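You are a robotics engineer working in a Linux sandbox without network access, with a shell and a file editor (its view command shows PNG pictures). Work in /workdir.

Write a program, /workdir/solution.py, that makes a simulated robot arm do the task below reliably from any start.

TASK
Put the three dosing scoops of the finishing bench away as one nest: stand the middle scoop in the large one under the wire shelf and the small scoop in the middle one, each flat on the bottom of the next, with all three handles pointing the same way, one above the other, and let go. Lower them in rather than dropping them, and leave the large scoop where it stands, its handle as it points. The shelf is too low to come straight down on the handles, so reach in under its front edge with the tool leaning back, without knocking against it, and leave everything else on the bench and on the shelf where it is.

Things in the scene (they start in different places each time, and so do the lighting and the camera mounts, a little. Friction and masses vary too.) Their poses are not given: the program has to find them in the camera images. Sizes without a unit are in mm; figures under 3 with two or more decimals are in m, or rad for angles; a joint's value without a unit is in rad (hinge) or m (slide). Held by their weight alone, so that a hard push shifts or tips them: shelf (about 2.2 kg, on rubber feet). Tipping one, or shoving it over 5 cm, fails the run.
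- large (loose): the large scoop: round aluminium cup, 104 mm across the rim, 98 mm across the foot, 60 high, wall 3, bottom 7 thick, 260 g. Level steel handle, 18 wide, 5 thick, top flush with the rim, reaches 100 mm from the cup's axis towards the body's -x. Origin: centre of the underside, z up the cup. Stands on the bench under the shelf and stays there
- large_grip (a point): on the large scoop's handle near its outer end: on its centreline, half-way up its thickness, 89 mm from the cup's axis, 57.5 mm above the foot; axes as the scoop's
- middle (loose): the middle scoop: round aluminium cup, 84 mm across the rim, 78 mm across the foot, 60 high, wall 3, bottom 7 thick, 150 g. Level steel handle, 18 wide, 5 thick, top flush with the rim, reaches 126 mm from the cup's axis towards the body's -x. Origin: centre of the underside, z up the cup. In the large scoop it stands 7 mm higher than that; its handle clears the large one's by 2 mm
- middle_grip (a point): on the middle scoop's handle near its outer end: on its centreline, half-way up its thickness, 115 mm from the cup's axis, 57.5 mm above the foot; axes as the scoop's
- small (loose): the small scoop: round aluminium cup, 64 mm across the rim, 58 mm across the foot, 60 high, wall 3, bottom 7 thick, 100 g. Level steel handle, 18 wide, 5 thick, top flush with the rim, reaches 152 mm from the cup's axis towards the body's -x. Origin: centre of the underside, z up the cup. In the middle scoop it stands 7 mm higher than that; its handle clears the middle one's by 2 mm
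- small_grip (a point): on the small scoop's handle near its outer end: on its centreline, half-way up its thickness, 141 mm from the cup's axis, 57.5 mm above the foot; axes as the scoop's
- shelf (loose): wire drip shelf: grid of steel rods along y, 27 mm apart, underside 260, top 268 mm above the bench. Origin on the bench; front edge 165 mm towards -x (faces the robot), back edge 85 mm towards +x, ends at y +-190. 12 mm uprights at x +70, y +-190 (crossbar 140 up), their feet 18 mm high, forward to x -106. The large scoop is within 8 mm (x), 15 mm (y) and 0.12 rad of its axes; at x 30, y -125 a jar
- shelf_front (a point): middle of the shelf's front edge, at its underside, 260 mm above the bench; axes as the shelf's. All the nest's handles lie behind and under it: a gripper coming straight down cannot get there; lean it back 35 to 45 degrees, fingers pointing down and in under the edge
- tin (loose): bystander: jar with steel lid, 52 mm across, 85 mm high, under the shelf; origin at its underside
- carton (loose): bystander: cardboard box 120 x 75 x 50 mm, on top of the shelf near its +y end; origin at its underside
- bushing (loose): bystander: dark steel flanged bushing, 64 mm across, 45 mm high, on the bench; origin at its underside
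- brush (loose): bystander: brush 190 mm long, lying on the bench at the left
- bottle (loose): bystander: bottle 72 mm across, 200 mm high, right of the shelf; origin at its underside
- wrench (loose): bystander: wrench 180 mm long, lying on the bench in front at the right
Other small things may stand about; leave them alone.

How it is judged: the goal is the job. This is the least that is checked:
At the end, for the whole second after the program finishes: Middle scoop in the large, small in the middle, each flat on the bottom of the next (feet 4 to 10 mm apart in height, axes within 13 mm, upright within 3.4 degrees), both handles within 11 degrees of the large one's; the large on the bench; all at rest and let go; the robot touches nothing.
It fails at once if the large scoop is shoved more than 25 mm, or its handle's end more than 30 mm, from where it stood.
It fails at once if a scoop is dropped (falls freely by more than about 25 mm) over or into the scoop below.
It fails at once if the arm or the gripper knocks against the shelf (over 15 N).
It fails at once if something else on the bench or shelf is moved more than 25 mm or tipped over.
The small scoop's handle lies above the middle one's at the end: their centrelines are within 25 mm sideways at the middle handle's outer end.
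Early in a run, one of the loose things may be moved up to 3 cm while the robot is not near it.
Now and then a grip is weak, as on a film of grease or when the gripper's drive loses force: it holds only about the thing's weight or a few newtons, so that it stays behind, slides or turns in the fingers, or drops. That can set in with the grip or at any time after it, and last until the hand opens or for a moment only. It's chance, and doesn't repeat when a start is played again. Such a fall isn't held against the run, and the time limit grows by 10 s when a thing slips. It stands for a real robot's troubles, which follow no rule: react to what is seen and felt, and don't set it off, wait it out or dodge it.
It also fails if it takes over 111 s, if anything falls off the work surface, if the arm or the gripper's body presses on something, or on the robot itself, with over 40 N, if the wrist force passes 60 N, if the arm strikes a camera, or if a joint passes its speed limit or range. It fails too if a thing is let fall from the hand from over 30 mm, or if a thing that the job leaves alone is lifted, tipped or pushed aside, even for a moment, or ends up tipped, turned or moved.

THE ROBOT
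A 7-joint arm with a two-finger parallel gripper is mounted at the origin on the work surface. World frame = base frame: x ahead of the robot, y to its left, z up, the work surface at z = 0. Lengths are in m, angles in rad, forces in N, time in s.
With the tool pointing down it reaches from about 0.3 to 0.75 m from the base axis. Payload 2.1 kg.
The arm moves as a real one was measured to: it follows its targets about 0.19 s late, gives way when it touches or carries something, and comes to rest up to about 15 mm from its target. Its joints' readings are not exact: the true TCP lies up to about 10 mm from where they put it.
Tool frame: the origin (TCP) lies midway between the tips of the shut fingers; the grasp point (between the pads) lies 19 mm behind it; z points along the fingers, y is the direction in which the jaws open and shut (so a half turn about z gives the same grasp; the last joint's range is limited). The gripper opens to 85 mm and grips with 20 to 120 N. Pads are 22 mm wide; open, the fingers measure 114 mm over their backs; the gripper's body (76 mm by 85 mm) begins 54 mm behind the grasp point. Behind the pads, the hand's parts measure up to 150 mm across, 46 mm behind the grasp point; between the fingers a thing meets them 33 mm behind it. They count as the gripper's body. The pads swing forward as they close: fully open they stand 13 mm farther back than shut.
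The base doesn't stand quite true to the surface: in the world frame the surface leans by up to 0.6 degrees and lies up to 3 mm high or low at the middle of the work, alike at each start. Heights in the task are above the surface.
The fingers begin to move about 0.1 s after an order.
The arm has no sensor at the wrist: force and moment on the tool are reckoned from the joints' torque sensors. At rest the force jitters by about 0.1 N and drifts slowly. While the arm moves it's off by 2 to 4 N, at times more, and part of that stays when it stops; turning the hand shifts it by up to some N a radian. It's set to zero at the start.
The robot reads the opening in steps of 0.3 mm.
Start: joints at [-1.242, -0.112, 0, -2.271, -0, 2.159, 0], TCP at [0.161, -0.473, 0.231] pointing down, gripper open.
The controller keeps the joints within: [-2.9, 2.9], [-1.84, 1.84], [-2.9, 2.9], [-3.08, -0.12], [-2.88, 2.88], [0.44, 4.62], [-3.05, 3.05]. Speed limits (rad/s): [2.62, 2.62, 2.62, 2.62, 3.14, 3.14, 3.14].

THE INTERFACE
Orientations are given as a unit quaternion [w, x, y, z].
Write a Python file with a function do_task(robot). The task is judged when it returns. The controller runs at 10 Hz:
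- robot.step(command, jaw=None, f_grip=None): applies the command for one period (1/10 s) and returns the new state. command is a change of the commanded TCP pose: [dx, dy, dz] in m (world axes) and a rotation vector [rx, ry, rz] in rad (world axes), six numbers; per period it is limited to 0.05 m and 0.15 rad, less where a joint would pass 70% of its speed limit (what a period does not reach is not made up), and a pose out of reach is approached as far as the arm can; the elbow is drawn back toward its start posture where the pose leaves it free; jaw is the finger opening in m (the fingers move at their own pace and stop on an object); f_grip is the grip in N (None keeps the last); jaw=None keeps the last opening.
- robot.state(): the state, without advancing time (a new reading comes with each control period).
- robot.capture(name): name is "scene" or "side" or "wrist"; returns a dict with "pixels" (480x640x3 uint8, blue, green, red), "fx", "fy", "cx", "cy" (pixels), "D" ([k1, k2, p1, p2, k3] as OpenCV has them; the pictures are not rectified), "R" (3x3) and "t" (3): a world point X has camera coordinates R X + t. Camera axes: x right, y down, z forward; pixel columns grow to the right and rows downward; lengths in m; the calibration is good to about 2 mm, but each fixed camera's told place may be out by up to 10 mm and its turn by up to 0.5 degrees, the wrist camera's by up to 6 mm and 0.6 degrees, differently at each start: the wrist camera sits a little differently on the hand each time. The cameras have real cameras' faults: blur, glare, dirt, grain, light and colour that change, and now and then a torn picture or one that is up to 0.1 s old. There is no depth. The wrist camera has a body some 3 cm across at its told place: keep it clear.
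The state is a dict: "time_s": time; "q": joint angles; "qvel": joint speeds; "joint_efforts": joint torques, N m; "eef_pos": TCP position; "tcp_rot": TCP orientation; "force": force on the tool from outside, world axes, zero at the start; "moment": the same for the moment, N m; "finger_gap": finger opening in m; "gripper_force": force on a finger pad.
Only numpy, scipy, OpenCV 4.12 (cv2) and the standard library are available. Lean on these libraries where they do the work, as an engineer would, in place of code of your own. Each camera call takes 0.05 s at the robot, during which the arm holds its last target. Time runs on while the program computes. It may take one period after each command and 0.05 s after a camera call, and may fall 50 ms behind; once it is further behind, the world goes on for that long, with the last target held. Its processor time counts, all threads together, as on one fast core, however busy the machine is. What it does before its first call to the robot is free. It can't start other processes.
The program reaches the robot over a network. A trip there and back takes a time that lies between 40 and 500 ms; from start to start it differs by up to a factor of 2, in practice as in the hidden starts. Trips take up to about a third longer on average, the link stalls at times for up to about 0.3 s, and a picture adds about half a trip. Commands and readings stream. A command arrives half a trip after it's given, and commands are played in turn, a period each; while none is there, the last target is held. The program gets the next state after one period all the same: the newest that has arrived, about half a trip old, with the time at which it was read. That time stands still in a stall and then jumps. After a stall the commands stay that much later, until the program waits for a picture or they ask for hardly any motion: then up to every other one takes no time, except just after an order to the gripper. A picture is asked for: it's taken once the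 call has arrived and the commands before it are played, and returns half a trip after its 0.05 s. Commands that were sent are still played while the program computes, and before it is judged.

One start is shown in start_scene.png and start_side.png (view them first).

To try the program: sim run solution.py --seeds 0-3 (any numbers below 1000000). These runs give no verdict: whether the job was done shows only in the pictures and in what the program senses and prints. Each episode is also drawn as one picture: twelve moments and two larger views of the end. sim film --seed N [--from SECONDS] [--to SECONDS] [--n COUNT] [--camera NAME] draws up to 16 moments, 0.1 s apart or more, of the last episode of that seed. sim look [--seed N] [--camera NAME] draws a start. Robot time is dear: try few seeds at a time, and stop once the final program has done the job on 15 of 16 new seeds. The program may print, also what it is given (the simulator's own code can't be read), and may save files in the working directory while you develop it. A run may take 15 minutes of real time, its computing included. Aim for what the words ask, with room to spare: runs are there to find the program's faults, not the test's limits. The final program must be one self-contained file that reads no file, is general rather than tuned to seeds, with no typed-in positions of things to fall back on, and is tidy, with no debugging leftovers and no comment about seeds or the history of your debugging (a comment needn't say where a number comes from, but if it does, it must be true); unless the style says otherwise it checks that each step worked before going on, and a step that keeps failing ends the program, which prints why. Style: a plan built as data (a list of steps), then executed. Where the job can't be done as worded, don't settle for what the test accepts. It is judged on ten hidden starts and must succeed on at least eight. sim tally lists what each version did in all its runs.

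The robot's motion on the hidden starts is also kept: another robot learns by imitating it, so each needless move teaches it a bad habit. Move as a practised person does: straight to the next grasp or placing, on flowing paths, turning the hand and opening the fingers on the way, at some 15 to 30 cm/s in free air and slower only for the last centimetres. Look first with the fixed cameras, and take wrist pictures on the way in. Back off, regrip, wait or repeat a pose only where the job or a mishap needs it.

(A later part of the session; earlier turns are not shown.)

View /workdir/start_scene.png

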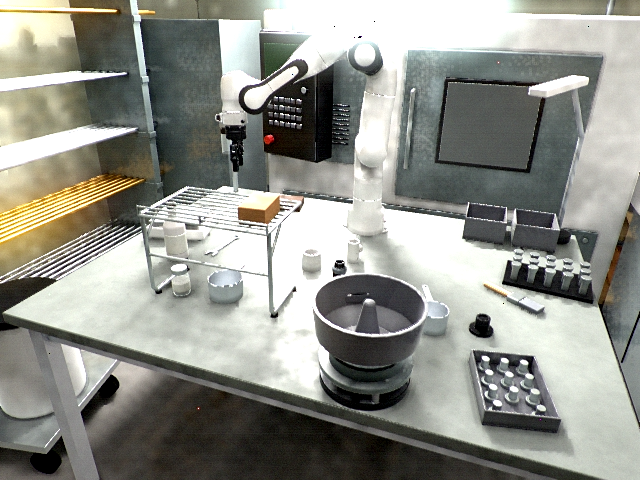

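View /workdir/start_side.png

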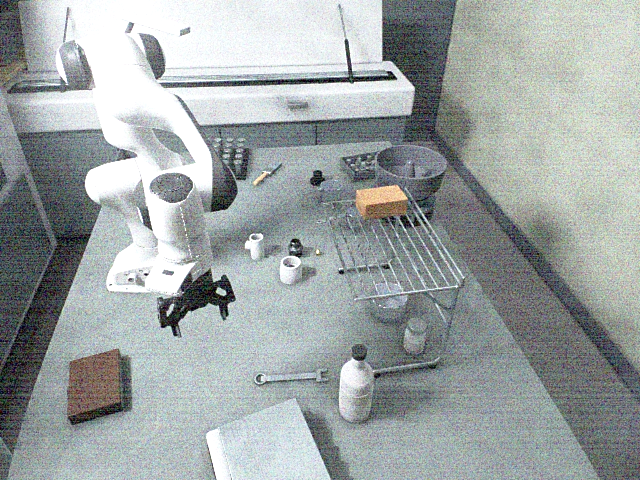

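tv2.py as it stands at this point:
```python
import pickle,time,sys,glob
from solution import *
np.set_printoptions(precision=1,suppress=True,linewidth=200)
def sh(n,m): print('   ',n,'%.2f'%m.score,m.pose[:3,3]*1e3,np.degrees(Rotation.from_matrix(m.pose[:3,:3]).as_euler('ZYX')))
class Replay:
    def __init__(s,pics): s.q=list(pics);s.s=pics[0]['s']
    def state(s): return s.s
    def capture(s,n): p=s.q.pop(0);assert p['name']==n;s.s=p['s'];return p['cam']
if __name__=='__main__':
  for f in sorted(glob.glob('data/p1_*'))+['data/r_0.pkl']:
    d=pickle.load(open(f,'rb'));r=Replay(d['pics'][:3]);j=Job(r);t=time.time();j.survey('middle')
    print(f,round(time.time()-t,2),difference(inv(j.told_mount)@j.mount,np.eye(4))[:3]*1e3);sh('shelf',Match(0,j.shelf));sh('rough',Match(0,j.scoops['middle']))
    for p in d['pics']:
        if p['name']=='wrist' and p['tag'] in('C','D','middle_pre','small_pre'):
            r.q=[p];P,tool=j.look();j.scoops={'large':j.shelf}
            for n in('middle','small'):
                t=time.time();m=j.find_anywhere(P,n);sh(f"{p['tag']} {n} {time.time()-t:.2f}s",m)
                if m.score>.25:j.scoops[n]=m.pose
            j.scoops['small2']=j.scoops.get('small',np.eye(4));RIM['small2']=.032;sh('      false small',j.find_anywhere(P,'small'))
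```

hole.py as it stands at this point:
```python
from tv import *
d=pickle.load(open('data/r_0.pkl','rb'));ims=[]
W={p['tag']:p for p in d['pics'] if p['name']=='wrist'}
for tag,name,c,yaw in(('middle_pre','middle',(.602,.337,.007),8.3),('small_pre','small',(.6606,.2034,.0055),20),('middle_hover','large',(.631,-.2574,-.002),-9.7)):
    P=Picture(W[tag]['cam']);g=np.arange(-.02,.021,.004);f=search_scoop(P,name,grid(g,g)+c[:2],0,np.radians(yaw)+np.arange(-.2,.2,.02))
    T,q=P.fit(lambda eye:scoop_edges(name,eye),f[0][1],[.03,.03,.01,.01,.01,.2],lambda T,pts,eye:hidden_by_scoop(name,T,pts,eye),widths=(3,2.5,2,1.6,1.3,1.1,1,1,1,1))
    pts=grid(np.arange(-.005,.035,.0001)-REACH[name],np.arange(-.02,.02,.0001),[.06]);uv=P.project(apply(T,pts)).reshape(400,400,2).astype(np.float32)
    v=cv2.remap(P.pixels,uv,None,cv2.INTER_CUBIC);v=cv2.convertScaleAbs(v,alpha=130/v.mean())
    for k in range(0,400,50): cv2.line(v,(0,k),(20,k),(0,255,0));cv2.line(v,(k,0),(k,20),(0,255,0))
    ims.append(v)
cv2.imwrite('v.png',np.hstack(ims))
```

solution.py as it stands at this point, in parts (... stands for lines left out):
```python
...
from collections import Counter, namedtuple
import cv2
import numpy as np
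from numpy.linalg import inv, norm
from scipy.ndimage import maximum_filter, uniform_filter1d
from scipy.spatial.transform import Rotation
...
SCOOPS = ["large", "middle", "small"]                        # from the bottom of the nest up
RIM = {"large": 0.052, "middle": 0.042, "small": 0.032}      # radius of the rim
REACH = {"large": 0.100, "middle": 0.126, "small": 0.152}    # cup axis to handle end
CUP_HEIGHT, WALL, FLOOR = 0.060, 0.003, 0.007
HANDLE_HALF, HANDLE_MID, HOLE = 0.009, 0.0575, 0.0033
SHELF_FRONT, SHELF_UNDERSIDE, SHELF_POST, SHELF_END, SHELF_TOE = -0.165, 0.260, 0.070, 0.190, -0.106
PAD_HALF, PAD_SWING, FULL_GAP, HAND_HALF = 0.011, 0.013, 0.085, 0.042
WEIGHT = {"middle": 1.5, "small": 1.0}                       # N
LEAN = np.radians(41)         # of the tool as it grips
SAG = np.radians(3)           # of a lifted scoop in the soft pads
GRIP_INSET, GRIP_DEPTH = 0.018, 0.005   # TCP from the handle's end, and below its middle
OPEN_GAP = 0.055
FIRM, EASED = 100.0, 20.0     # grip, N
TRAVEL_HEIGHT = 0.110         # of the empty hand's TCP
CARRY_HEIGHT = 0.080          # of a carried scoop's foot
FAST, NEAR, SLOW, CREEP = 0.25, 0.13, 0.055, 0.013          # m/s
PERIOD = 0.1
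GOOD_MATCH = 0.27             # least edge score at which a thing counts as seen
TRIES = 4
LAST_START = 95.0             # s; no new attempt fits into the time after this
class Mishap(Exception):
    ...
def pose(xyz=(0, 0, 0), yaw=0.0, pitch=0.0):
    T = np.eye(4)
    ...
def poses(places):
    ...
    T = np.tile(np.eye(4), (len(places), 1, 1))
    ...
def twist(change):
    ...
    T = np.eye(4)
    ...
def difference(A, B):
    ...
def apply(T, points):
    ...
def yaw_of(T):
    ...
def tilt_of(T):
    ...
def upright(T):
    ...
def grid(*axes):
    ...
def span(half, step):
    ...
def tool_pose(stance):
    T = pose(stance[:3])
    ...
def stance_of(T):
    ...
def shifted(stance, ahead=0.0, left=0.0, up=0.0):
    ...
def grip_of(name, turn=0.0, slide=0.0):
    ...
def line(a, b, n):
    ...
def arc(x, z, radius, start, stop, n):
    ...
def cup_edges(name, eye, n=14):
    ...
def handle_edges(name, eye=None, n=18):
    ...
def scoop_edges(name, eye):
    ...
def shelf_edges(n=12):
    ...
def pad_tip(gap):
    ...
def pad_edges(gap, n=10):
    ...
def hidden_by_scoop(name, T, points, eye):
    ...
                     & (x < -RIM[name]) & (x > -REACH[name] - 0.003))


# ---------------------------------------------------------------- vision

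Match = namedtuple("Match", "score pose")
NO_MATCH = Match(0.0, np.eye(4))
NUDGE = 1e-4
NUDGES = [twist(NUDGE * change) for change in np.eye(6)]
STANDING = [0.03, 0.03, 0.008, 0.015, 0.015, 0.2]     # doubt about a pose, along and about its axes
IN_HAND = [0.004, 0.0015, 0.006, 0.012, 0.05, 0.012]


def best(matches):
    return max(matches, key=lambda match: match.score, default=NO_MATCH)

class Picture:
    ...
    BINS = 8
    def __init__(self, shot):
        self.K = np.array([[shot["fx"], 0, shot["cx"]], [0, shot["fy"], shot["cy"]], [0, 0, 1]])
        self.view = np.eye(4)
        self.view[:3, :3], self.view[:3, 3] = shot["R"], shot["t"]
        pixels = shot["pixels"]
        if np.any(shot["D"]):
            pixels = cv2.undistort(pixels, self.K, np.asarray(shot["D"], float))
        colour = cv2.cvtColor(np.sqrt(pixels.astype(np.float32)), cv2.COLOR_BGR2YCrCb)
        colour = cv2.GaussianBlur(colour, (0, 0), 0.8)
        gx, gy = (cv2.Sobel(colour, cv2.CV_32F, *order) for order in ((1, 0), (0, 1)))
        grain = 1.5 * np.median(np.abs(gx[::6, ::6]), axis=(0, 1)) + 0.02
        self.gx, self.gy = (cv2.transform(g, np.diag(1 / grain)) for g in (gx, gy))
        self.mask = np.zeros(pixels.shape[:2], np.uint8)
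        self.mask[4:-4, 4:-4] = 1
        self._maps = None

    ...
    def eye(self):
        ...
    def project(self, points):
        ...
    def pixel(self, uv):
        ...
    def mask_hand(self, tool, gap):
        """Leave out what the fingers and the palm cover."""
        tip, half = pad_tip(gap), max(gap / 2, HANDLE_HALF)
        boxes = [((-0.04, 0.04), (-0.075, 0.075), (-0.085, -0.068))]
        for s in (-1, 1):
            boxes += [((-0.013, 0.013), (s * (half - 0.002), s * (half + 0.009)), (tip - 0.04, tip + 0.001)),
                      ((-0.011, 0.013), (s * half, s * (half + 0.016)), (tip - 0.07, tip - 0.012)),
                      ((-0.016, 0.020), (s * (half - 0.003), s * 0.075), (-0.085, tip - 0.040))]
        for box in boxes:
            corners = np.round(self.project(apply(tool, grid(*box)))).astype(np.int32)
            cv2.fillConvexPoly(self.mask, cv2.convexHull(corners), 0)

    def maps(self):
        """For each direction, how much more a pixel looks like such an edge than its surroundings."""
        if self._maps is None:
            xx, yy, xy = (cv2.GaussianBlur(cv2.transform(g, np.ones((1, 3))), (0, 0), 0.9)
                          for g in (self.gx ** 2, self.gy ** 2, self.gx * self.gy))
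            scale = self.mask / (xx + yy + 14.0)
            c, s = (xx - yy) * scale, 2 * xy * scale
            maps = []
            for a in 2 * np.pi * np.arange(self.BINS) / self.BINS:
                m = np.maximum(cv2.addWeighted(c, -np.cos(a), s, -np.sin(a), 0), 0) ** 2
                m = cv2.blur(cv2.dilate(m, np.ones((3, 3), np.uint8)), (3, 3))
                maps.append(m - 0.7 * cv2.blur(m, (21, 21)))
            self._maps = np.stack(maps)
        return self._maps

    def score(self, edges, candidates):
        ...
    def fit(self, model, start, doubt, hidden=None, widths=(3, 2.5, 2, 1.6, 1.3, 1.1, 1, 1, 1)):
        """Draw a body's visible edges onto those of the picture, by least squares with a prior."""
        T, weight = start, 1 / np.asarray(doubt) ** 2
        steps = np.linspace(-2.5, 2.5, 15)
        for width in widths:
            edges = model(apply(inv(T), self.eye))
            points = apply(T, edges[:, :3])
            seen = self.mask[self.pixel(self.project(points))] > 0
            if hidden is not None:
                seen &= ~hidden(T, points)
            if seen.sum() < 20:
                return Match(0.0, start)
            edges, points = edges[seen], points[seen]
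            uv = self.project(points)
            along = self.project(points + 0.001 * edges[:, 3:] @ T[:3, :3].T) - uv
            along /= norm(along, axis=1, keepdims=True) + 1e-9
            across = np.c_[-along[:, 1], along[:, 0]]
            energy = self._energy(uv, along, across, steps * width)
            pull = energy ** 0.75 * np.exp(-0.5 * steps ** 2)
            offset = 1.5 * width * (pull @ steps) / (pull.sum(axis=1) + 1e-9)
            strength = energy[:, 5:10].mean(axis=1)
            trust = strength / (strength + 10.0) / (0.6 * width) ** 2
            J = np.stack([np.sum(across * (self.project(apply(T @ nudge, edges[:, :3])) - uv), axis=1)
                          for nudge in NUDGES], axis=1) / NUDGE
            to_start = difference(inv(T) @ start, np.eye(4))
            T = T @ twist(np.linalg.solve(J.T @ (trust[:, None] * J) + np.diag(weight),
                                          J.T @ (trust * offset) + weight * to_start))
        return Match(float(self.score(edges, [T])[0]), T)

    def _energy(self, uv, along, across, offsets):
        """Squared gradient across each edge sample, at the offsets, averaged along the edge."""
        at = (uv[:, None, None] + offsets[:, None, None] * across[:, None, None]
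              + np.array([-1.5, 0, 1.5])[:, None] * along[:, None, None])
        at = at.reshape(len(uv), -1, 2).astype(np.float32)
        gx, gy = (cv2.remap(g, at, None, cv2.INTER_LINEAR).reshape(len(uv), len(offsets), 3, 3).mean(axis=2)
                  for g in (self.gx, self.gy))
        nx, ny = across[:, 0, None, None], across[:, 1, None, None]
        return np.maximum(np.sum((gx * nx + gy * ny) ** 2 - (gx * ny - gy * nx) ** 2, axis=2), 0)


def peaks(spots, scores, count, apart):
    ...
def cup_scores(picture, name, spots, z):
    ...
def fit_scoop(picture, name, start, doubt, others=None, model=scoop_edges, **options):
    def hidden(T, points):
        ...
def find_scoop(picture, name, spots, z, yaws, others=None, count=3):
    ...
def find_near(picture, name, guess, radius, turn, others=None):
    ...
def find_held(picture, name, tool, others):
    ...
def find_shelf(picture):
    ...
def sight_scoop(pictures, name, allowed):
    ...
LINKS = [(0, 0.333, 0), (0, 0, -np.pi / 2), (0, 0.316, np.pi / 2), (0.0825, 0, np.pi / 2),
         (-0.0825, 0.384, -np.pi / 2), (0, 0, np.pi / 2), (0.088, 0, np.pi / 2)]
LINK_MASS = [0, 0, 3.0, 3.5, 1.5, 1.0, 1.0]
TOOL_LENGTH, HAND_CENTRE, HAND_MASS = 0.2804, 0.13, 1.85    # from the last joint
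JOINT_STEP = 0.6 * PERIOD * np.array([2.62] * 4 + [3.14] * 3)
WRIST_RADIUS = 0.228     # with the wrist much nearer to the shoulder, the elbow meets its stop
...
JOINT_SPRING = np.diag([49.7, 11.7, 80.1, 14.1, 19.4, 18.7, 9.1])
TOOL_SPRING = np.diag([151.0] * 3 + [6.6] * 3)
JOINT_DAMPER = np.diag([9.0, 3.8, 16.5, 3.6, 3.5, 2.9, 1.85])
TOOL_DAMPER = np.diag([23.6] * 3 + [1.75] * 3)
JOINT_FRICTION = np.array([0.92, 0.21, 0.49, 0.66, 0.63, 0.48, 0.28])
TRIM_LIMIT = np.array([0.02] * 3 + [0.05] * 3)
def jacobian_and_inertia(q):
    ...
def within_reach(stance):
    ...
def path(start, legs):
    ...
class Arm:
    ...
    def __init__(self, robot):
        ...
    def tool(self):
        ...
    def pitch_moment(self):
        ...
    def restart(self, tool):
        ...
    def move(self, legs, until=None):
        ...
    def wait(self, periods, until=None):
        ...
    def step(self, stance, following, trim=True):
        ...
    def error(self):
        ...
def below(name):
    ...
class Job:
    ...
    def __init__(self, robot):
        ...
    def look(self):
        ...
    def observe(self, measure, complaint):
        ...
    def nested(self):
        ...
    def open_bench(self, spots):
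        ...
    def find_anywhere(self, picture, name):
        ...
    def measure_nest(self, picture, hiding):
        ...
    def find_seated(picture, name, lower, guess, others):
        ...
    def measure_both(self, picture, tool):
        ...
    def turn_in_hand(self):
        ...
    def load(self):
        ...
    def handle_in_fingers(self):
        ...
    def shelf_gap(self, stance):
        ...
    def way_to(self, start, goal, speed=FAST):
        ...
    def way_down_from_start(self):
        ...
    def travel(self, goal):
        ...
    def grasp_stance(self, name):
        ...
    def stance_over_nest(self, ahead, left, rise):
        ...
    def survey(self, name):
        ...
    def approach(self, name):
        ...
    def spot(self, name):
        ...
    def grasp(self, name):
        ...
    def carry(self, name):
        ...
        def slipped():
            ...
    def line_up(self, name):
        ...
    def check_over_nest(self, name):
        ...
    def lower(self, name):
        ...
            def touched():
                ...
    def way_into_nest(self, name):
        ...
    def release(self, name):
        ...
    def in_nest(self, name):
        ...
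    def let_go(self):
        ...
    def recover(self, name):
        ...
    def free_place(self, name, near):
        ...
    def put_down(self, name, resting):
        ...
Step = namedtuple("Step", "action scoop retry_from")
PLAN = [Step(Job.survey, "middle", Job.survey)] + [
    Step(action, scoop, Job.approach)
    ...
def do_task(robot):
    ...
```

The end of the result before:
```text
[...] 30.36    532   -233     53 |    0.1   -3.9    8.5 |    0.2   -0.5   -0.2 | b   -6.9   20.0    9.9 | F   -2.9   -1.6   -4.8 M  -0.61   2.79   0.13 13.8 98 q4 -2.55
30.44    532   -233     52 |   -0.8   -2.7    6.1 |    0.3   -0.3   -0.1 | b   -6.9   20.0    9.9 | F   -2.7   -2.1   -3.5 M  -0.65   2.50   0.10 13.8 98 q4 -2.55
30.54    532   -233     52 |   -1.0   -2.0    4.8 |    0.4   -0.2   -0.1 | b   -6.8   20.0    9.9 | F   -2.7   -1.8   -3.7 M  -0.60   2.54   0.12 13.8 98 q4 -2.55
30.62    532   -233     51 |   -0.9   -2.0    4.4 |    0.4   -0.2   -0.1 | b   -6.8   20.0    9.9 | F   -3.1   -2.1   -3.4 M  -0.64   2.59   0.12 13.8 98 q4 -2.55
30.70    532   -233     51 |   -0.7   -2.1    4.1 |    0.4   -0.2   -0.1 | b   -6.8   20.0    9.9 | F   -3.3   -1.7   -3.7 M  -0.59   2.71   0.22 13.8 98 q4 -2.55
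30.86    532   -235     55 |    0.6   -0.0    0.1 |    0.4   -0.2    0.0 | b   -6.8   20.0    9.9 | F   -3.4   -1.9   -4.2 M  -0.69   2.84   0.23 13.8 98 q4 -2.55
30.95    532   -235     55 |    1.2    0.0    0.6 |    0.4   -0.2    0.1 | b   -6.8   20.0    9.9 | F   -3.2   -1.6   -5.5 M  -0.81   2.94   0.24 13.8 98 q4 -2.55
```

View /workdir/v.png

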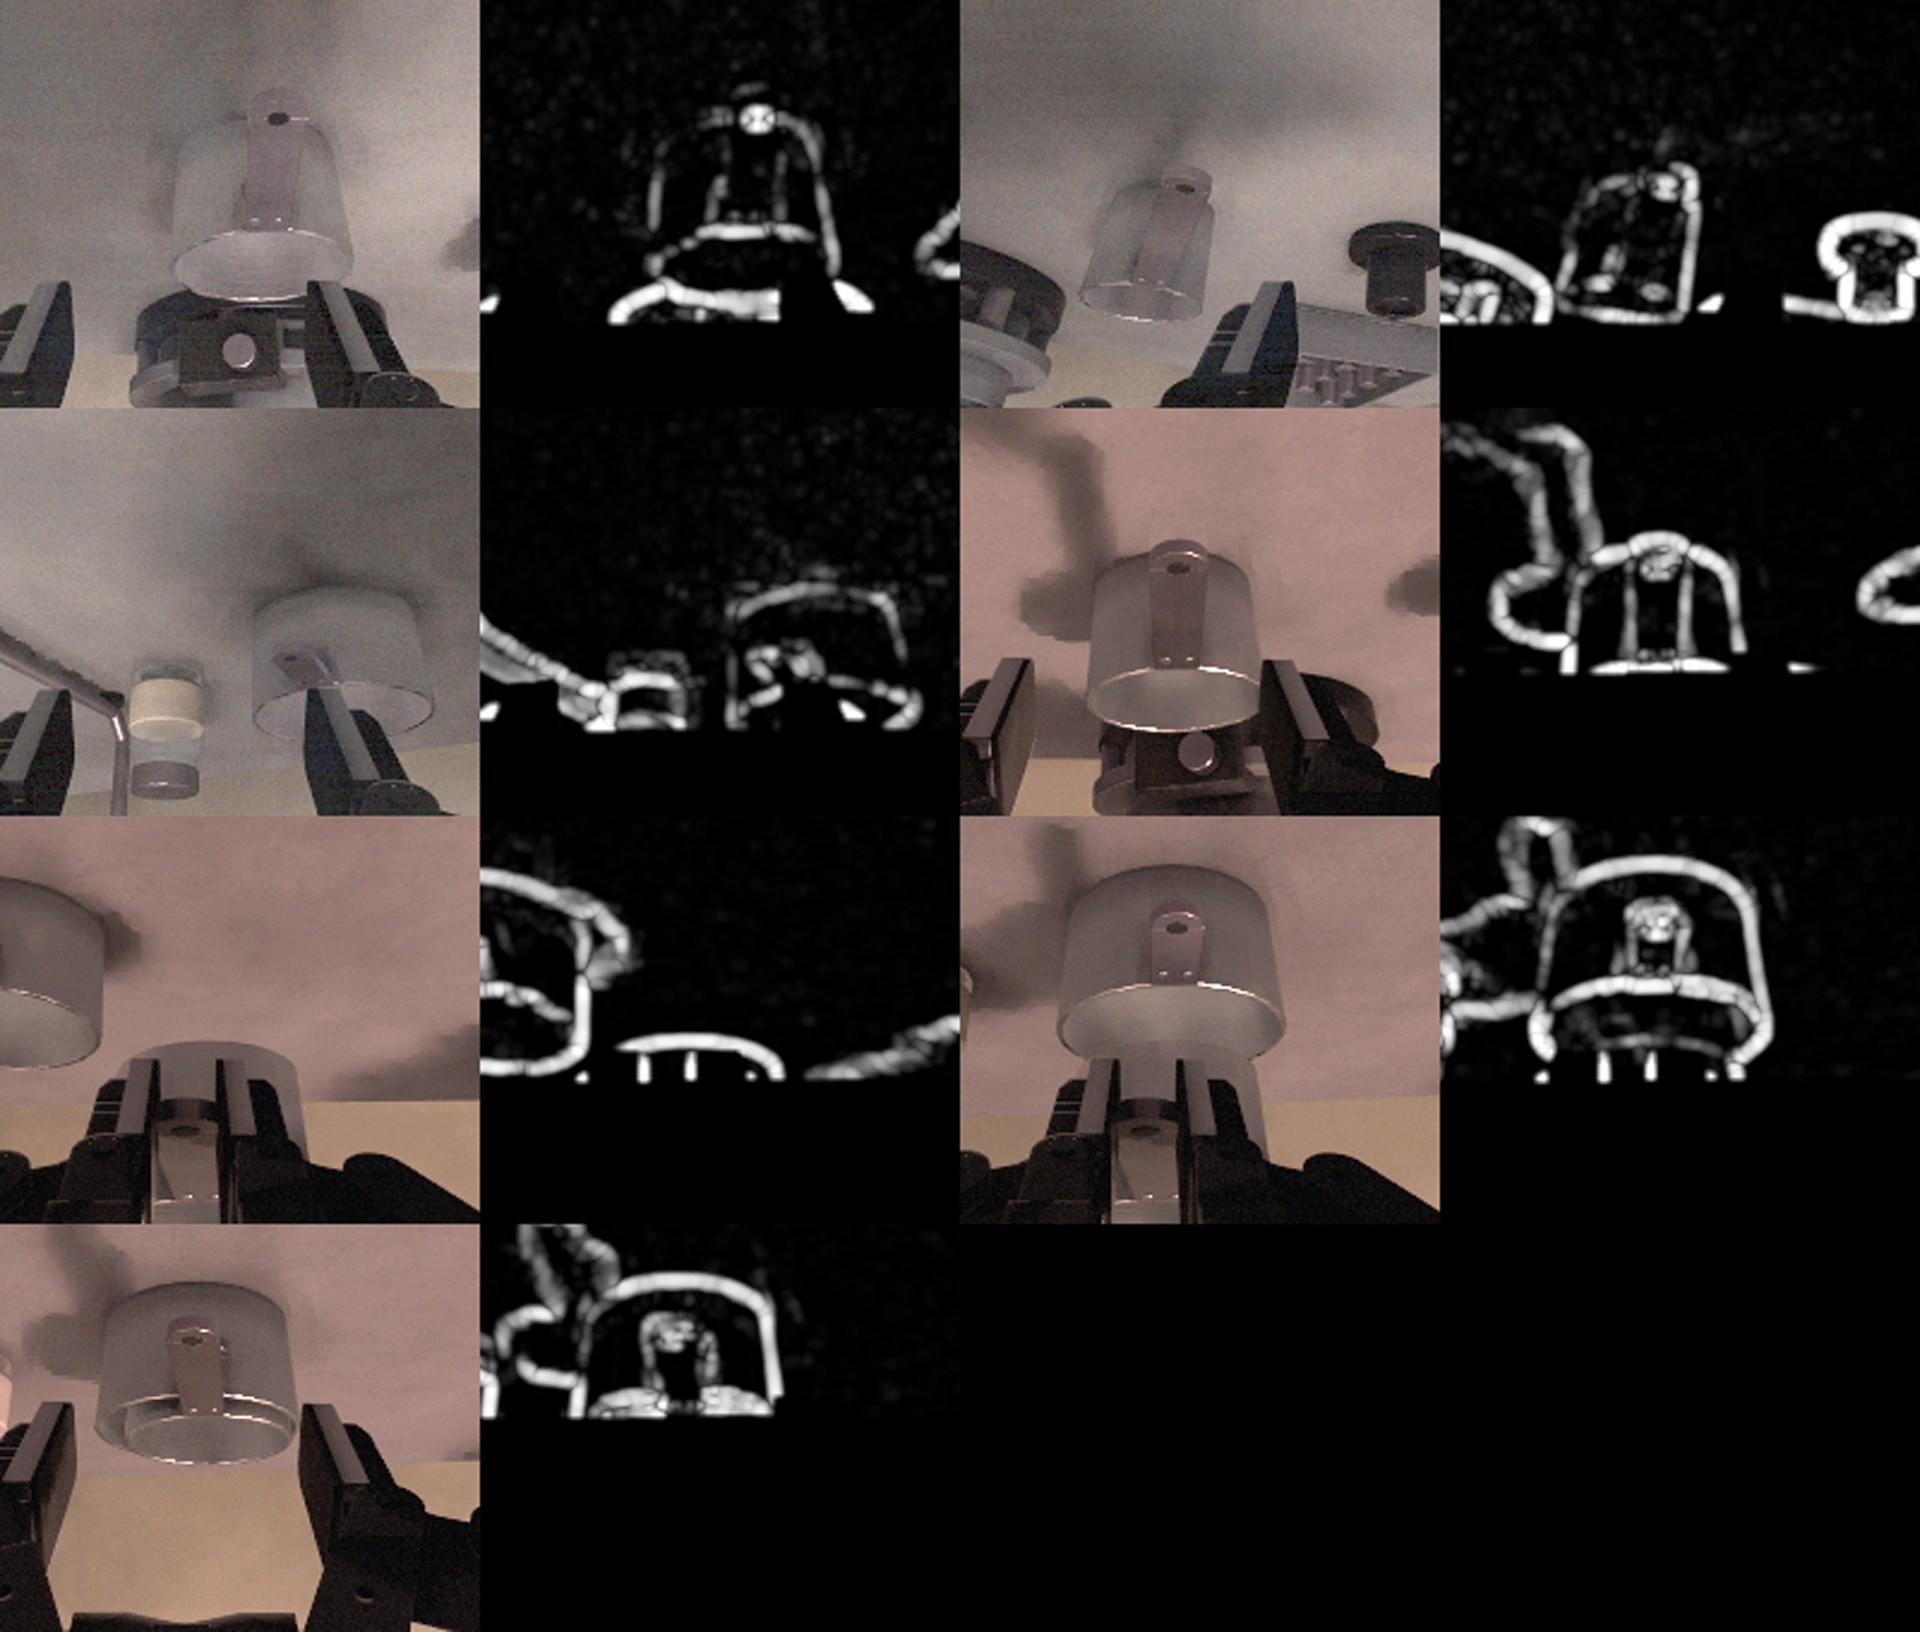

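```bash
cd /workdir; python3 - <<'E'
s=open('solution.py').read()
s=s.replace("boxes = [((-0.04, 0.04), (-0.075, 0.075), (-0.085, -0.068))]","boxes = [((-0.008, 0.04), (-0.075, 0.075), (-0.1, -0.066))]")
s=s.replace("((-0.016, 0.020), (s * (half - 0.003), s * 0.075), (-0.085, tip - 0.040))","((-0.014, 0.020), (s * (half - 0.001), s * 0.075), (-0.085, tip - 0.041))")
s=s.replace("        grain = 1.5","        gy -= np.median(gy[:, ::8], axis=1, keepdims=True)      # the sensor's row noise\n        grain = 1.5")
a=s.index('            xx, yy, xy = (');b=s.index('        return self._maps')
s=s[:a]+'''            energies = []
            for a in np.pi * np.arange(self.BINS) / self.BINS:
                c, s = np.cos(a), np.sin(a)
                stroke = cv2.warpAffine(np.float32([[1, 2, 3, 3, 3, 2, 1]]),
                                        np.array([[c, -s, 3 - 3 * c], [s, c, 3 - 3 * s]]), (7, 7))
                across = cv2.filter2D(cv2.addWeighted(self.gx, -s, self.gy, c, 0), -1, stroke / stroke.sum())
                energies.append(cv2.GaussianBlur(cv2.transform(across ** 2, np.ones((1, 3))), (3, 3), 0))
            maps = []
            for along, crossing in zip(energies, np.roll(energies, self.BINS // 2, axis=0)):
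                m = np.maximum((along - crossing) / (along + crossing + PAR['k']), 0) ** 2 * self.mask
                m = cv2.blur(cv2.dilate(m, np.ones((3, 3), np.uint8)), (3, 3))
                maps.append(m - 0.7 * cv2.blur(m, (21, 21)))
            self._maps = np.stack(maps)
'''+s[b:]
s=s.replace("NUDGE = 1e-4\n","NUDGE = 1e-4\nPAR=dict(k=4.,t=5.)\n")
s=s.replace("np.array([-1.5, 0, 1.5])[:, None]","np.linspace(-2.6, 2.6, 5)[:, None]").replace("len(offsets), 3, 3)","len(offsets), 5, 3)")
s=s.replace("strength / (strength + 10.0)","strength / (strength + PAR['t'])")
s=s.replace("        return Match(float(self.score(edges, [T])[0]), T)","        self.last=(self._energy(uv,along,across,np.arange(-6,6.1,.5)),edges,uv)\n        return Match(float(self.score(edges, [T])[0]), T)")
open('solution.py','w').write(s)
E
cat > bench.py <<'E'
from tv2 import *
import solution as S
rng=np.random.default_rng(0);cases=[]
truth={'p1_0':((.604,.327,17),(.627,.163,9)),'p1_1':((.595,.33,4.5),(.633,.178,12.5)),'p1_2':((.603,.34,8.3),(.657,.203,19.5)),'p1_3':((.606,.367,17),(.65,.182,7.6)),'r_0':((.602,.337,8.3),(.664,.204,20)),'r_1':(None,(.605,.322,18)),'r_2':((.642,.157,6),(.605,.33,7))}
def noisy(p,sig):
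    c=dict(p['cam']);im=c['pixels'].astype(float);im*=110/im[:200].mean();c['pixels']=np.clip(im+rng.normal(0,sig,im.shape)+rng.normal(0,sig/4,(480,1,1)),0,255).astype(np.uint8);return {**p,'cam':c}
orig=S.Picture.fit;seen=[]
def fit(self,*a,**k):
    m=orig(self,*a,**k)
    if m.score and k.get('widths')==(2,1.5,1.2,1,1,1): seen.append((m,self.last))
    return m
S.Picture.fit=fit;out=[]
for f,tr in truth.items():
    d=pickle.load(open(f'data/{f}.pkl','rb'));r=Replay(d['pics'][:3]);j=Job(r);j.survey('middle')
    pics=[p for p in d['pics'] if p['name']=='wrist' and p['tag'] in('C','D','E','middle_pre')] if f[0]=='p' or f=='r_0' else [d['pics'][k] for k in((5,6,7,9) if f=='r_1' else (11,12,15))]
    for p in pics:
      for sig in(0,5):
        r.q=[noisy(p,sig) if sig else p];P,tool=j.look();j.scoops={'large':j.shelf};line_=f"{f} {p['tag'][:8]} {sig}"
        for n,t in zip(('middle','small'),tr):
            t=t or(.61,.145,12);seen.clear();t0=time.time();m=j.find_anywhere(P,n);dt=time.time()-t0
            ok=lambda T:norm(T[:2,3]-t[:2])<.022 and abs(np.degrees(yaw_of(T))-t[2])<6
            out+=[(ok(q.pose),norm(q.pose[:2,3]-t[:2]),q,l,line_+n) for q,l in seen]
            line_+=f" | {n} {'OK ' if ok(m.pose) else 'BAD'} {m.score:.2f} {m.pose[:3,3]*1e3} {np.degrees(yaw_of(m.pose)):.1f} {dt:.2f}s"
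        print(line_)
pickle.dump(out,open('bench.pkl','wb'))
E
python3 bench.py
```

```text
p1_0 C 0 | middle OK  0.49 [605.2 323.9   4.5] 16.9 0.12s | small OK  0.54 [630.1 161.3   6.2] 8.6 0.10s
p1_0 C 5 | middle OK  0.43 [604.2 323.2   5.1] 16.9 0.13s | small OK  0.49 [628.6 160.8   7. ] 8.5 0.10s
p1_0 D 0 | middle OK  0.49 [606.5 328.8   2. ] 17.6 0.13s | small OK  0.48 [626.  165.1   4.2] 9.1 0.09s
p1_0 D 5 | middle OK  0.43 [607.5 329.3   1.5] 17.7 0.14s | small OK  0.44 [625.6 164.9   4.3] 9.1 0.09s
p1_0 E 0 | middle OK  0.48 [602.4 328.2   7.2] 17.4 0.13s | small OK  0.54 [629.5 165.4   4.4] 9.1 0.09s
p1_0 E 5 | middle OK  0.44 [602.5 328.4   7.1] 17.4 0.13s | small OK  0.51 [629.2 165.2   4.5] 9.1 0.09s
p1_1 C 0 | middle OK  0.53 [602.4 331.1  -3.6] 3.8 0.13s | small OK  0.57 [635.5 175.5   6. ] 12.1 0.09s
p1_1 C 5 | middle OK  0.53 [604.6 331.9  -4.4] 3.4 0.12s | small OK  0.56 [635.3 175.5   5.9] 12.0 0.09s
p1_1 D 0 | middle OK  0.59 [595.2 331.1   0.1] 4.7 0.12s | small OK  0.53 [632.8 179.7   3.5] 12.9 0.09s
p1_1 D 5 | middle OK  0.58 [595.2 331.    0.1] 4.7 0.12s | small OK  0.48 [631.7 179.8   3.9] 12.7 0.09s
p1_1 E 0 | middle OK  0.46 [590.7 333.3   5.6] 7.4 0.12s | small OK  0.55 [634.7 181.    6. ] 12.4 0.08s
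p1_1 E 5 | middle OK  0.46 [591.1 333.6   5.5] 6.7 0.12s | small OK  0.52 [635.2 181.2   5.9] 12.5 0.08s
p1_2 C 0 | middle OK  0.56 [606.7 339.6   1.6] 7.7 0.12s | small OK  0.51 [656.9 199.9   8.9] 19.6 0.09s
p1_2 C 5 | middle OK  0.51 [607.1 339.9   1.2] 7.6 0.14s | small OK  0.47 [656.6 200.    9.1] 19.6 0.09s
p1_2 D 0 | middle OK  0.55 [602.9 341.1   0.7] 8.6 0.13s | small OK  0.45 [658.4 205.9   2.3] 20.0 0.09s
p1_2 D 5 | middle OK  0.52 [602.8 341.    0.6] 8.6 0.12s | small OK  0.41 [656.8 205.4   2.9] 19.5 0.08s
p1_2 E 0 | middle OK  0.49 [599.2 342.    8.6] 9.6 0.13s | small OK  0.46 [667.6 208.7   3.8] 20.8 0.09s
p1_2 E 5 | middle OK  0.46 [598.8 341.8   8.6] 9.9 0.13s | small BAD 0.31 [669.  209.2   3.2] -54.1 0.09s
p1_3 C 0 | middle OK  0.51 [614.7 370.3   0.2] 16.2 0.12s | small OK  0.51 [652.5 178.4   7.8] 7.7 0.08s
p1_3 C 5 | middle OK  0.36 [618.6 373.9  -2.8] 16.6 0.11s | small OK  0.41 [651.2 177.9   8.4] 7.7 0.08s
p1_3 D 0 | middle OK  0.56 [609.5 370.3   3. ] 16.8 0.11s | small OK  0.54 [652.5 185.6   4. ] 7.8 0.08s
p1_3 D 5 | middle OK  0.48 [611.5 371.3   2. ] 16.9 0.11s | small OK  0.49 [651.9 185.6   4.3] 7.7 0.07s
p1_3 E 0 | middle OK  0.48 [600.9 365.8   7.7] 17.1 0.10s | small OK  0.57 [663.1 188.3   3.3] 7.2 0.07s
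p1_3 E 5 | middle BAD 0.36 [619.3 379.9   2.4] -36.4 0.11s | small OK  0.47 [663.8 188.6   3.3] 7.1 0.07s
r_0 middle_p 0 | middle OK  0.55 [602.  337.4   7.2] 8.3 0.11s | small OK  0.41 [666.1 204.6   6.3] 17.9 0.08s
r_0 middle_p 5 | middle OK  0.51 [601.4 337.3   7.4] 8.3 0.11s | small OK  0.37 [664.2 205.    6.9] 17.3 0.08s
r_1 approach 0 | middle BAD 0.33 [619.  344.4  -1.2] 20.1 0.11s | small OK  0.43 [605.8 322.6   7.3] 17.1 0.09s
r_1 approach 5 | middle BAD 0.31 [617.2 343.4  -0.5] 20.5 0.11s | small OK  0.40 [605.7 322.5   7.4] 17.3 0.09s
r_1 approach 0 | middle BAD 0.33 [618.8 344.   -1.2] 20.3 0.11s | small OK  0.45 [605.9 322.6   7.3] 16.7 0.09s
r_1 approach 5 | middle BAD 0.30 [619.3 344.3  -1.4] 20.4 0.11s | small OK  0.41 [606.  322.6   7.3] 16.6 0.08s
r_1 approach 0 | middle BAD 0.31 [650.4 334.4 -10.7] 69.7 0.10s | small OK  0.35 [604.8 323.9   6. ] 14.9 0.07s
r_1 approach 5 | middle BAD 0.27 [651.5 334.6 -11.1] 69.0 0.10s | small OK  0.29 [605.5 324.1   5.7] 15.0 0.08s
r_1 approach 0 | middle BAD 0.31 [ 521.8 -575.5    6.6] -15.9 0.11s | small BAD 0.29 [ 688.7 -409.4    8.7] -15.8 0.08s
r_1 approach 5 | middle BAD 0.30 [ 522.4 -576.5    6.1] -15.5 0.12s | small BAD 0.29 [ 689.3 -409.4    8.6] -15.1 0.08s
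r_2 approach 0 | middle OK  0.50 [642.1 157.3   3.8] 6.4 0.12s | small OK  0.47 [605.2 330.8   6.9] 7.7 0.09s
r_2 approach 5 | middle OK  0.44 [642.  157.2   3.9] 6.3 0.12s | small OK  0.45 [604.6 330.3   7.2] 7.8 0.09s
r_2 approach 0 | middle OK  0.56 [641.9 156.9   3.2] 6.1 0.11s | small OK  0.53 [605.  329.8   6.1] 6.3 0.10s
r_2 approach 5 | middle OK  0.47 [641.7 156.8   3.2] 6.1 0.13s | small OK  0.50 [605.  329.8   6.1] 6.3 0.09s
r_2 release_ 0 | middle BAD 0.29 [ 668.9 -404.9   10.6] -30.8 0.11s | small BAD 0.46 [ 766.4 -442.3    0.2] 50.3 0.09s
r_2 release_ 5 | middle BAD 0.28 [ 671.  -405.6    9.8] -30.8 0.11s | small BAD 0.31 [ 761.9 -439.6    2.3] 47.6 0.08s
```

```bash
cd /workdir; cat > t5.py <<'E'
from tv2 import *
d=pickle.load(open('data/r_1.pkl','rb'));r=Replay(d['pics'][:3]);j=Job(r);j.survey('middle');r.q=[d['pics'][5]];P,tool=j.look();print(P.eye*1e3)
sp=grid(np.arange(.5,.8,.005),np.arange(0,.45,.005))
for z in(-.008,0,.008):
    sc=cup_scores(P,'middle',sp,z);print(z,[(sp[i].round(3).tolist(),round(float(sc[i]),2)) for i in peaks(sp,sc,5,.015)])
sh('',find_near(P,'middle',pose([.6,.14,0],.2),.05,.5))
E
python3 t5.py; cat > b2.py <<'E'
from tv2 import *
O=pickle.load(open('bench.pkl','rb'));o=np.arange(-6,6.1,.5)
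def m1(E,k,w=1.,a=3,b=5):
    c=E[:,abs(o)<=w].max(1);l=E[:,(o<=-a)&(o>=-b)].mean(1);r=E[:,(o>=a)&(o<=b)].mean(1)
    return c,l,r
M={'map':lambda m,E:m.score}
for k in(2,4,8):
  for w in(.5,1):
    M[f'mean{k}_{w}']=lambda m,E,k=k,w=w:(lambda c,l,r:np.mean(np.maximum(c-(l+r)/2,0)/(c+(l+r)/2+k)))(*m1(E,k,w))
    M[f'max{k}_{w}']=lambda m,E,k=k,w=w:(lambda c,l,r:np.mean((c-np.maximum(l,r))/(c+np.maximum(l,r)+k)))(*m1(E,k,w))
    M[f'sat{k}_{w}']=lambda m,E,k=k,w=w:(lambda c,l,r:np.mean(c/(c+k)-.5*(l/(l+k)+r/(r+k))/2))(*m1(E,k,w))
    M[f'cnt{k}_{w}']=lambda m,E,k=k,w=w:(lambda c,l,r:np.mean(c>k/2+np.maximum(l,r)*.5))(*m1(E,k,w))
for n,f in M.items():
    T=np.sort([f(m,l[0]) for ok,d,m,l,_ in O if ok]);F=np.sort([f(m,l[0]) for ok,d,m,l,_ in O if d>.04])[::-1]
    print(n,len(T),len(F),T[[0,1,2,3,8,len(T)//2]].round(2).tolist(),F[[0,1,2,3,10,len(F)//2]].round(2).tolist(),'sep %.2f'%((T[3]-F[3])/T[len(T)//2]))
E
python3 b2.py
```

```text
[321.9  66.8 173.9]
-0.008 [([0.64, 0.36], 0.32), ([0.61, 0.16], 0.24), ([0.655, 0.355], 0.24), ([0.71, 0.41], 0.22), ([0.625, 0.35], 0.21)]
0 [([0.595, 0.155], 0.39), ([0.62, 0.345], 0.32), ([0.625, 0.33], 0.25), ([0.795, 0.16], 0.2), ([0.605, 0.335], 0.19)]
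0.008 [([0.58, 0.15], 0.34), ([0.6, 0.33], 0.27), ([0.8, 0.19], 0.25), ([0.8, 0.16], 0.23), ([0.61, 0.31], 0.22)]
     0.31 [591.2 152.8   3.3] [14.2 -0.5 -0.5]
map 112 198 [0.26, 0.27, 0.29, 0.29, 0.36, 0.48] [0.46, 0.41, 0.41, 0.4, 0.37, 0.26] sep -0.22
mean2_0.5 112 198 [0.49, 0.51, 0.54, 0.55, 0.6, 0.7] [0.65, 0.65, 0.61, 0.61, 0.55, 0.43] sep -0.09
max2_0.5 112 198 [0.32, 0.32, 0.35, 0.36, 0.41, 0.57] [0.45, 0.45, 0.44, 0.41, 0.35, 0.18] sep -0.09
sat2_0.5 112 198 [0.51, 0.53, 0.54, 0.56, 0.59, 0.67] [0.63, 0.56, 0.56, 0.56, 0.53, 0.43] sep -0.00
cnt2_0.5 112 198 [0.7, 0.73, 0.74, 0.75, 0.79, 0.89] [0.77, 0.75, 0.75, 0.75, 0.72, 0.57] sep 0.00
mean2_1 112 198 [0.53, 0.54, 0.58, 0.58, 0.63, 0.72] [0.68, 0.68, 0.64, 0.62, 0.59, 0.46] sep -0.06
max2_1 112 198 [0.36, 0.37, 0.39, 0.42, 0.45, 0.6] [0.5, 0.5, 0.49, 0.46, 0.42, 0.24] sep -0.08
sat2_1 112 198 [0.55, 0.57, 0.59, 0.59, 0.62, 0.67] [0.66, 0.61, 0.6, 0.59, 0.56, 0.47] sep 0.01
cnt2_1 112 198 [0.76, 0.78, 0.78, 0.79, 0.81, 0.91] [0.81, 0.81, 0.8, 0.8, 0.77, 0.62] sep -0.01
mean4_0.5 112 198 [0.45, 0.47, 0.51, 0.51, 0.58, 0.68] [0.65, 0.63, 0.6, 0.6, 0.54, 0.41] sep -0.13
max4_0.5 112 198 [0.29, 0.3, 0.34, 0.34, 0.41, 0.56] [0.45, 0.45, 0.43, 0.42, 0.35, 0.19] sep -0.13
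sat4_0.5 112 198 [0.46, 0.49, 0.51, 0.53, 0.59, 0.67] [0.61, 0.58, 0.56, 0.56, 0.52, 0.42] sep -0.04
cnt4_0.5 112 198 [0.67, 0.68, 0.71, 0.72, 0.78, 0.87] [0.77, 0.74, 0.74, 0.72, 0.71, 0.54] sep -0.01
mean4_1 112 198 [0.48, 0.49, 0.54, 0.54, 0.61, 0.7] [0.67, 0.66, 0.62, 0.62, 0.57, 0.45] sep -0.11
max4_1 112 198 [0.34, 0.34, 0.37, 0.39, 0.44, 0.58] [0.5, 0.49, 0.48, 0.46, 0.41, 0.24] sep -0.12
sat4_1 112 198 [0.51, 0.52, 0.56, 0.56, 0.62, 0.69] [0.65, 0.6, 0.6, 0.59, 0.56, 0.46] sep -0.05
cnt4_1 112 198 [0.73, 0.74, 0.75, 0.77, 0.8, 0.91] [0.81, 0.78, 0.78, 0.77, 0.75, 0.59] sep 0.00
mean8_0.5 112 198 [0.38, 0.41, 0.45, 0.46, 0.55, 0.66] [0.63, 0.59, 0.59, 0.57, 0.52, 0.39] sep -0.18
max8_0.5 112 198 [0.26, 0.27, 0.31, 0.31, 0.39, 0.53] [0.45, 0.44, 0.42, 0.41, 0.34, 0.19] sep -0.19
sat8_0.5 112 198 [0.4, 0.43, 0.46, 0.48, 0.58, 0.66] [0.59, 0.58, 0.57, 0.55, 0.52, 0.4] sep -0.11
cnt8_0.5 112 198 [0.61, 0.63, 0.67, 0.69, 0.74, 0.86] [0.74, 0.74, 0.74, 0.72, 0.68, 0.52] sep -0.04
mean8_1 112 198 [0.41, 0.43, 0.48, 0.49, 0.59, 0.68] [0.66, 0.62, 0.62, 0.61, 0.55, 0.42] sep -0.18
max8_1 112 198 [0.3, 0.3, 0.34, 0.35, 0.43, 0.55] [0.5, 0.49, 0.46, 0.45, 0.4, 0.24] sep -0.18
sat8_1 112 198 [0.43, 0.45, 0.5, 0.5, 0.61, 0.68] [0.61, 0.61, 0.6, 0.6, 0.54, 0.44] sep -0.13
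cnt8_1 112 198 [0.65, 0.65, 0.71, 0.71, 0.78, 0.89] [0.8, 0.76, 0.75, 0.75, 0.71, 0.56] sep -0.04
```

```bash
cd /workdir; sed -i 's/t=t or(.61,.145,12)/t=t or(.592,.153,14)/' bench.py; python3 bench.py >/dev/null; cat > b2.py <<'E'
from tv2 import *
O=pickle.load(open('bench.pkl','rb'));o=np.arange(-6,6.1,.5)
def per(E,k,w,kind):
    c=E[:,abs(o)<=w].max(1);l=E[:,(o<=-3)&(o>=-5)].mean(1);r=E[:,(o>=3)&(o<=5)].mean(1)
    if kind=='sat': return c/(c+k)-.25*(l/(l+k)+r/(r+k))
    if kind=='rat': return c/(c+k+.5*np.maximum(l,r))
    if kind=='rat2': return c/(c+k+.25*(l+r))
    if kind=='cnt': return c>k/2+np.maximum(l,r)*.5
for kind in('sat','rat','rat2','cnt'):
 for k in(1,2):
  for comb in('all','min','hole'):
    def f(m,l,name):
        E,ed,uv=l;s=per(E,k,.5,kind);n='small' if name.endswith('small') else 'middle';h=np.hypot(ed[:,0],ed[:,1])>RIM[n]+.001
        ho=np.hypot(ed[:,0]+REACH[n]-.009,ed[:,1])<.004
        if h.sum()<10 or (~h).sum()<10 or ho.sum()<3: return 0
        return s.mean() if comb=='all' else min(s[h].mean(),s[~h].mean()) if comb=='min' else (s[h].mean()+s[~h].mean()*2+s[ho].mean())/4
    T=sorted([(round(float(f(m,l,n)),2),n) for ok,d,m,l,n in O if ok]);F=sorted([(round(float(f(m,l,n)),2),n,int(m.pose[1,3]*1e3)) for ok,d,m,l,n in O if d>.04])[::-1]
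    print(kind,k,comb,[T[i][0] for i in(0,1,2,3,8,len(T)//2)],[F[i][0] for i in(0,1,2,3,10,len(F)//2)],'sep %.2f'%((T[3][0]-F[3][0])/T[len(T)//2][0]),T[0][1],F[0][1:],F[1][1:])
E
python3 b2.py
```

```text
sat 1 all [0.53, 0.54, 0.55, 0.56, 0.58, 0.64] [0.64, 0.59, 0.56, 0.55, 0.53, 0.44] sep 0.02 r_1 approach 5middle ('r_2 release_ 0 | middle BAD 0.29 [ 668.9 -404.9   10.6] -30.8 0.10ssmall', -442) ('r_2 release_ 5 | middle BAD 0.28 [ 671.  -405.6    9.8] -30.8 0.10ssmall', -439)
sat 1 min [0.41, 0.43, 0.43, 0.48, 0.52, 0.61] [0.55, 0.53, 0.53, 0.52, 0.51, 0.39] sep -0.07 r_1 approach 5middle ('r_2 release_ 0 | middle BAD 0.29 [ 668.9 -404.9   10.6] -30.8 0.10ssmall', -442) ('r_0 middle_p 0middle', 193)
sat 1 hole [0.46, 0.46, 0.49, 0.49, 0.52, 0.63] [0.73, 0.68, 0.58, 0.56, 0.51, 0.42] sep -0.11 p1_1 E 5middle ('r_2 release_ 0 | middle BAD 0.29 [ 668.9 -404.9   10.6] -30.8 0.10ssmall', -442) ('r_2 release_ 5 | middle BAD 0.28 [ 671.  -405.6    9.8] -30.8 0.10ssmall', -439)
sat 2 all [0.51, 0.53, 0.54, 0.56, 0.59, 0.67] [0.63, 0.56, 0.56, 0.56, 0.53, 0.43] sep 0.00 r_1 approach 5middle ('r_2 release_ 0 | middle BAD 0.29 [ 668.9 -404.9   10.6] -30.8 0.10ssmall', -442) ('r_2 release_ 5 | middle BAD 0.28 [ 671.  -405.6    9.8] -30.8 0.10ssmall', -439)
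sat 2 min [0.36, 0.39, 0.39, 0.44, 0.52, 0.62] [0.54, 0.54, 0.53, 0.53, 0.51, 0.37] sep -0.15 r_1 approach 5middle ('r_2 release_ 0 | middle BAD 0.29 [ 668.9 -404.9   10.6] -30.8 0.10ssmall', -442) ('p1_3 D 5 | middle OK  0.48 [611.5 371.3   2. ] 16.9 0.13ssmall', 269)
sat 2 hole [0.47, 0.48, 0.48, 0.48, 0.52, 0.64] [0.73, 0.66, 0.61, 0.57, 0.5, 0.41] sep -0.14 r_1 approach 5middle ('r_2 release_ 0 | middle BAD 0.29 [ 668.9 -404.9   10.6] -30.8 0.10ssmall', -442) ('r_2 release_ 5 | middle BAD 0.28 [ 671.  -405.6    9.8] -30.8 0.10ssmall', -439)
rat 1 all [0.66, 0.67, 0.69, 0.69, 0.74, 0.83] [0.75, 0.72, 0.71, 0.7, 0.67, 0.56] sep -0.01 r_1 approach 5middle ('r_2 release_ 0 | middle BAD 0.29 [ 668.9 -404.9   10.6] -30.8 0.10ssmall', -442) ('p1_3 D 5 | middle OK  0.48 [611.5 371.3   2. ] 16.9 0.13ssmall', 269)
rat 1 min [0.49, 0.5, 0.51, 0.54, 0.6, 0.74] [0.68, 0.67, 0.67, 0.66, 0.64, 0.48] sep -0.16 r_1 approach 5middle ('p1_3 C 0middle', 178) ('p1_3 C 5middle', 179)
rat 1 hole [0.6, 0.61, 0.61, 0.63, 0.64, 0.79] [0.86, 0.81, 0.77, 0.69, 0.65, 0.53] sep -0.08 r_1 approach 5middle ('r_2 release_ 0 | middle BAD 0.29 [ 668.9 -404.9   10.6] -30.8 0.10ssmall', -442) ('r_2 release_ 5 | middle BAD 0.28 [ 671.  -405.6    9.8] -30.8 0.10ssmall', -439)
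rat 2 all [0.61, 0.63, 0.65, 0.66, 0.73, 0.81] [0.73, 0.72, 0.69, 0.69, 0.66, 0.54] sep -0.04 r_1 approach 5middle ('r_2 release_ 0 | middle BAD 0.29 [ 668.9 -404.9   10.6] -30.8 0.10ssmall', -442) ('p1_3 D 5 | middle OK  0.48 [611.5 371.3   2. ] 16.9 0.13ssmall', 269)
rat 2 min [0.43, 0.45, 0.47, 0.5, 0.59, 0.73] [0.66, 0.65, 0.65, 0.65, 0.63, 0.45] sep -0.21 r_1 approach 5middle ('p1_3 C 0middle', 178) ('r_0 middle_p 0middle', 193)
rat 2 hole [0.56, 0.57, 0.59, 0.6, 0.63, 0.78] [0.84, 0.76, 0.76, 0.67, 0.64, 0.51] sep -0.09 r_1 approach 5middle ('r_2 release_ 0 | middle BAD 0.29 [ 668.9 -404.9   10.6] -30.8 0.10ssmall', -442) ('r_2 release_ 5 | middle BAD 0.28 [ 671.  -405.6    9.8] -30.8 0.10ssmall', -439)
rat2 1 all [0.69, 0.7, 0.72, 0.73, 0.78, 0.86] [0.78, 0.74, 0.74, 0.73, 0.71, 0.59] sep 0.00 r_1 approach 5middle ('r_2 release_ 0 | middle BAD 0.29 [ 668.9 -404.9   10.6] -30.8 0.10ssmall', -442) ('p1_3 D 5 | middle OK  0.48 [611.5 371.3   2. ] 16.9 0.13ssmall', 269)
rat2 1 min [0.52, 0.55, 0.56, 0.58, 0.66, 0.79] [0.72, 0.72, 0.71, 0.71, 0.68, 0.52] sep -0.16 r_1 approach 5middle ('r_0 middle_p 0middle', 193) ('r_0 middle_p 0middle', 193)
rat2 1 hole [0.63, 0.64, 0.64, 0.66, 0.68, 0.84] [0.88, 0.83, 0.79, 0.71, 0.68, 0.57] sep -0.06 r_1 approach 5middle ('r_2 release_ 0 | middle BAD 0.29 [ 668.9 -404.9   10.6] -30.8 0.10ssmall', -442) ('r_2 release_ 5 | middle BAD 0.28 [ 671.  -405.6    9.8] -30.8 0.10ssmall', -439)
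rat2 2 all [0.64, 0.65, 0.68, 0.69, 0.76, 0.84] [0.76, 0.74, 0.74, 0.72, 0.68, 0.56] sep -0.04 r_1 approach 5middle ('r_2 release_ 0 | middle BAD 0.29 [ 668.9 -404.9   10.6] -30.8 0.10ssmall', -442) ('p1_3 D 5 | middle OK  0.48 [611.5 371.3   2. ] 16.9 0.13ssmall', 269)
rat2 2 min [0.46, 0.49, 0.5, 0.54, 0.65, 0.77] [0.72, 0.72, 0.71, 0.7, 0.66, 0.48] sep -0.21 r_1 approach 5middle ('r_0 middle_p 0middle', 193) ('r_0 middle_p 0middle', 193)
rat2 2 hole [0.59, 0.59, 0.62, 0.63, 0.67, 0.82] [0.86, 0.78, 0.78, 0.69, 0.68, 0.54] sep -0.07 r_1 approach 5middle ('r_2 release_ 0 | middle BAD 0.29 [ 668.9 -404.9   10.6] -30.8 0.10ssmall', -442) ('r_2 release_ 5 | middle BAD 0.28 [ 671.  -405.6    9.8] -30.8 0.10ssmall', -439)
cnt 1 all [0.72, 0.75, 0.76, 0.77, 0.79, 0.9] [0.79, 0.78, 0.77, 0.75, 0.74, 0.6] sep 0.02 r_1 approach 5middle ('r_2 release_ 0 | middle BAD 0.29 [ 668.9 -404.9   10.6] -30.8 0.10ssmall', -442) ('r_2 release_ 5 | middle BAD 0.28 [ 671.  -405.6    9.8] -30.8 0.10ssmall', -439)
cnt 1 min [0.52, 0.56, 0.56, 0.57, 0.59, 0.85] [0.74, 0.73, 0.73, 0.71, 0.7, 0.51] sep -0.16 r_1 approach 5middle ('r_2 approach 0middle', 354) ('r_2 approach 0middle', 354)
cnt 1 hole [0.63, 0.63, 0.63, 0.63, 0.66, 0.9] [0.91, 0.89, 0.79, 0.76, 0.72, 0.57] sep -0.14 r_0 middle_p 5 | middle OK  0.51 [601.4 337.3   7.4] 8.3 0.13ssmall ('r_2 release_ 0 | middle BAD 0.29 [ 668.9 -404.9   10.6] -30.8 0.10ssmall', -442) ('r_2 release_ 5 | middle BAD 0.28 [ 671.  -405.6    9.8] -30.8 0.10ssmall', -439)
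cnt 2 all [0.7, 0.73, 0.74, 0.75, 0.79, 0.89] [0.77, 0.75, 0.75, 0.75, 0.72, 0.57] sep 0.00 r_1 approach 5middle ('r_2 release_ 0 | middle BAD 0.29 [ 668.9 -404.9   10.6] -30.8 0.10ssmall', -442) ('r_2 release_ 5 | middle BAD 0.28 [ 671.  -405.6    9.8] -30.8 0.10ssmall', -439)
cnt 2 min [0.49, 0.51, 0.55, 0.56, 0.59, 0.84] [0.72, 0.72, 0.71, 0.7, 0.68, 0.48] sep -0.17 r_1 approach 5middle ('r_2 approach 0middle', 354) ('r_2 approach 0middle', 354)
cnt 2 hole [0.62, 0.62, 0.63, 0.63, 0.66, 0.9] [0.9, 0.87, 0.79, 0.75, 0.71, 0.54] sep -0.13 r_0 middle_p 5 | middle OK  0.51 [601.4 337.3   7.4] 8.3 0.13ssmall ('r_2 release_ 0 | middle BAD 0.29 [ 668.9 -404.9   10.6] -30.8 0.10ssmall', -442) ('r_2 release_ 5 | middle BAD 0.28 [ 671.  -405.6    9.8] -30.8 0.10ssmall', -439)
```

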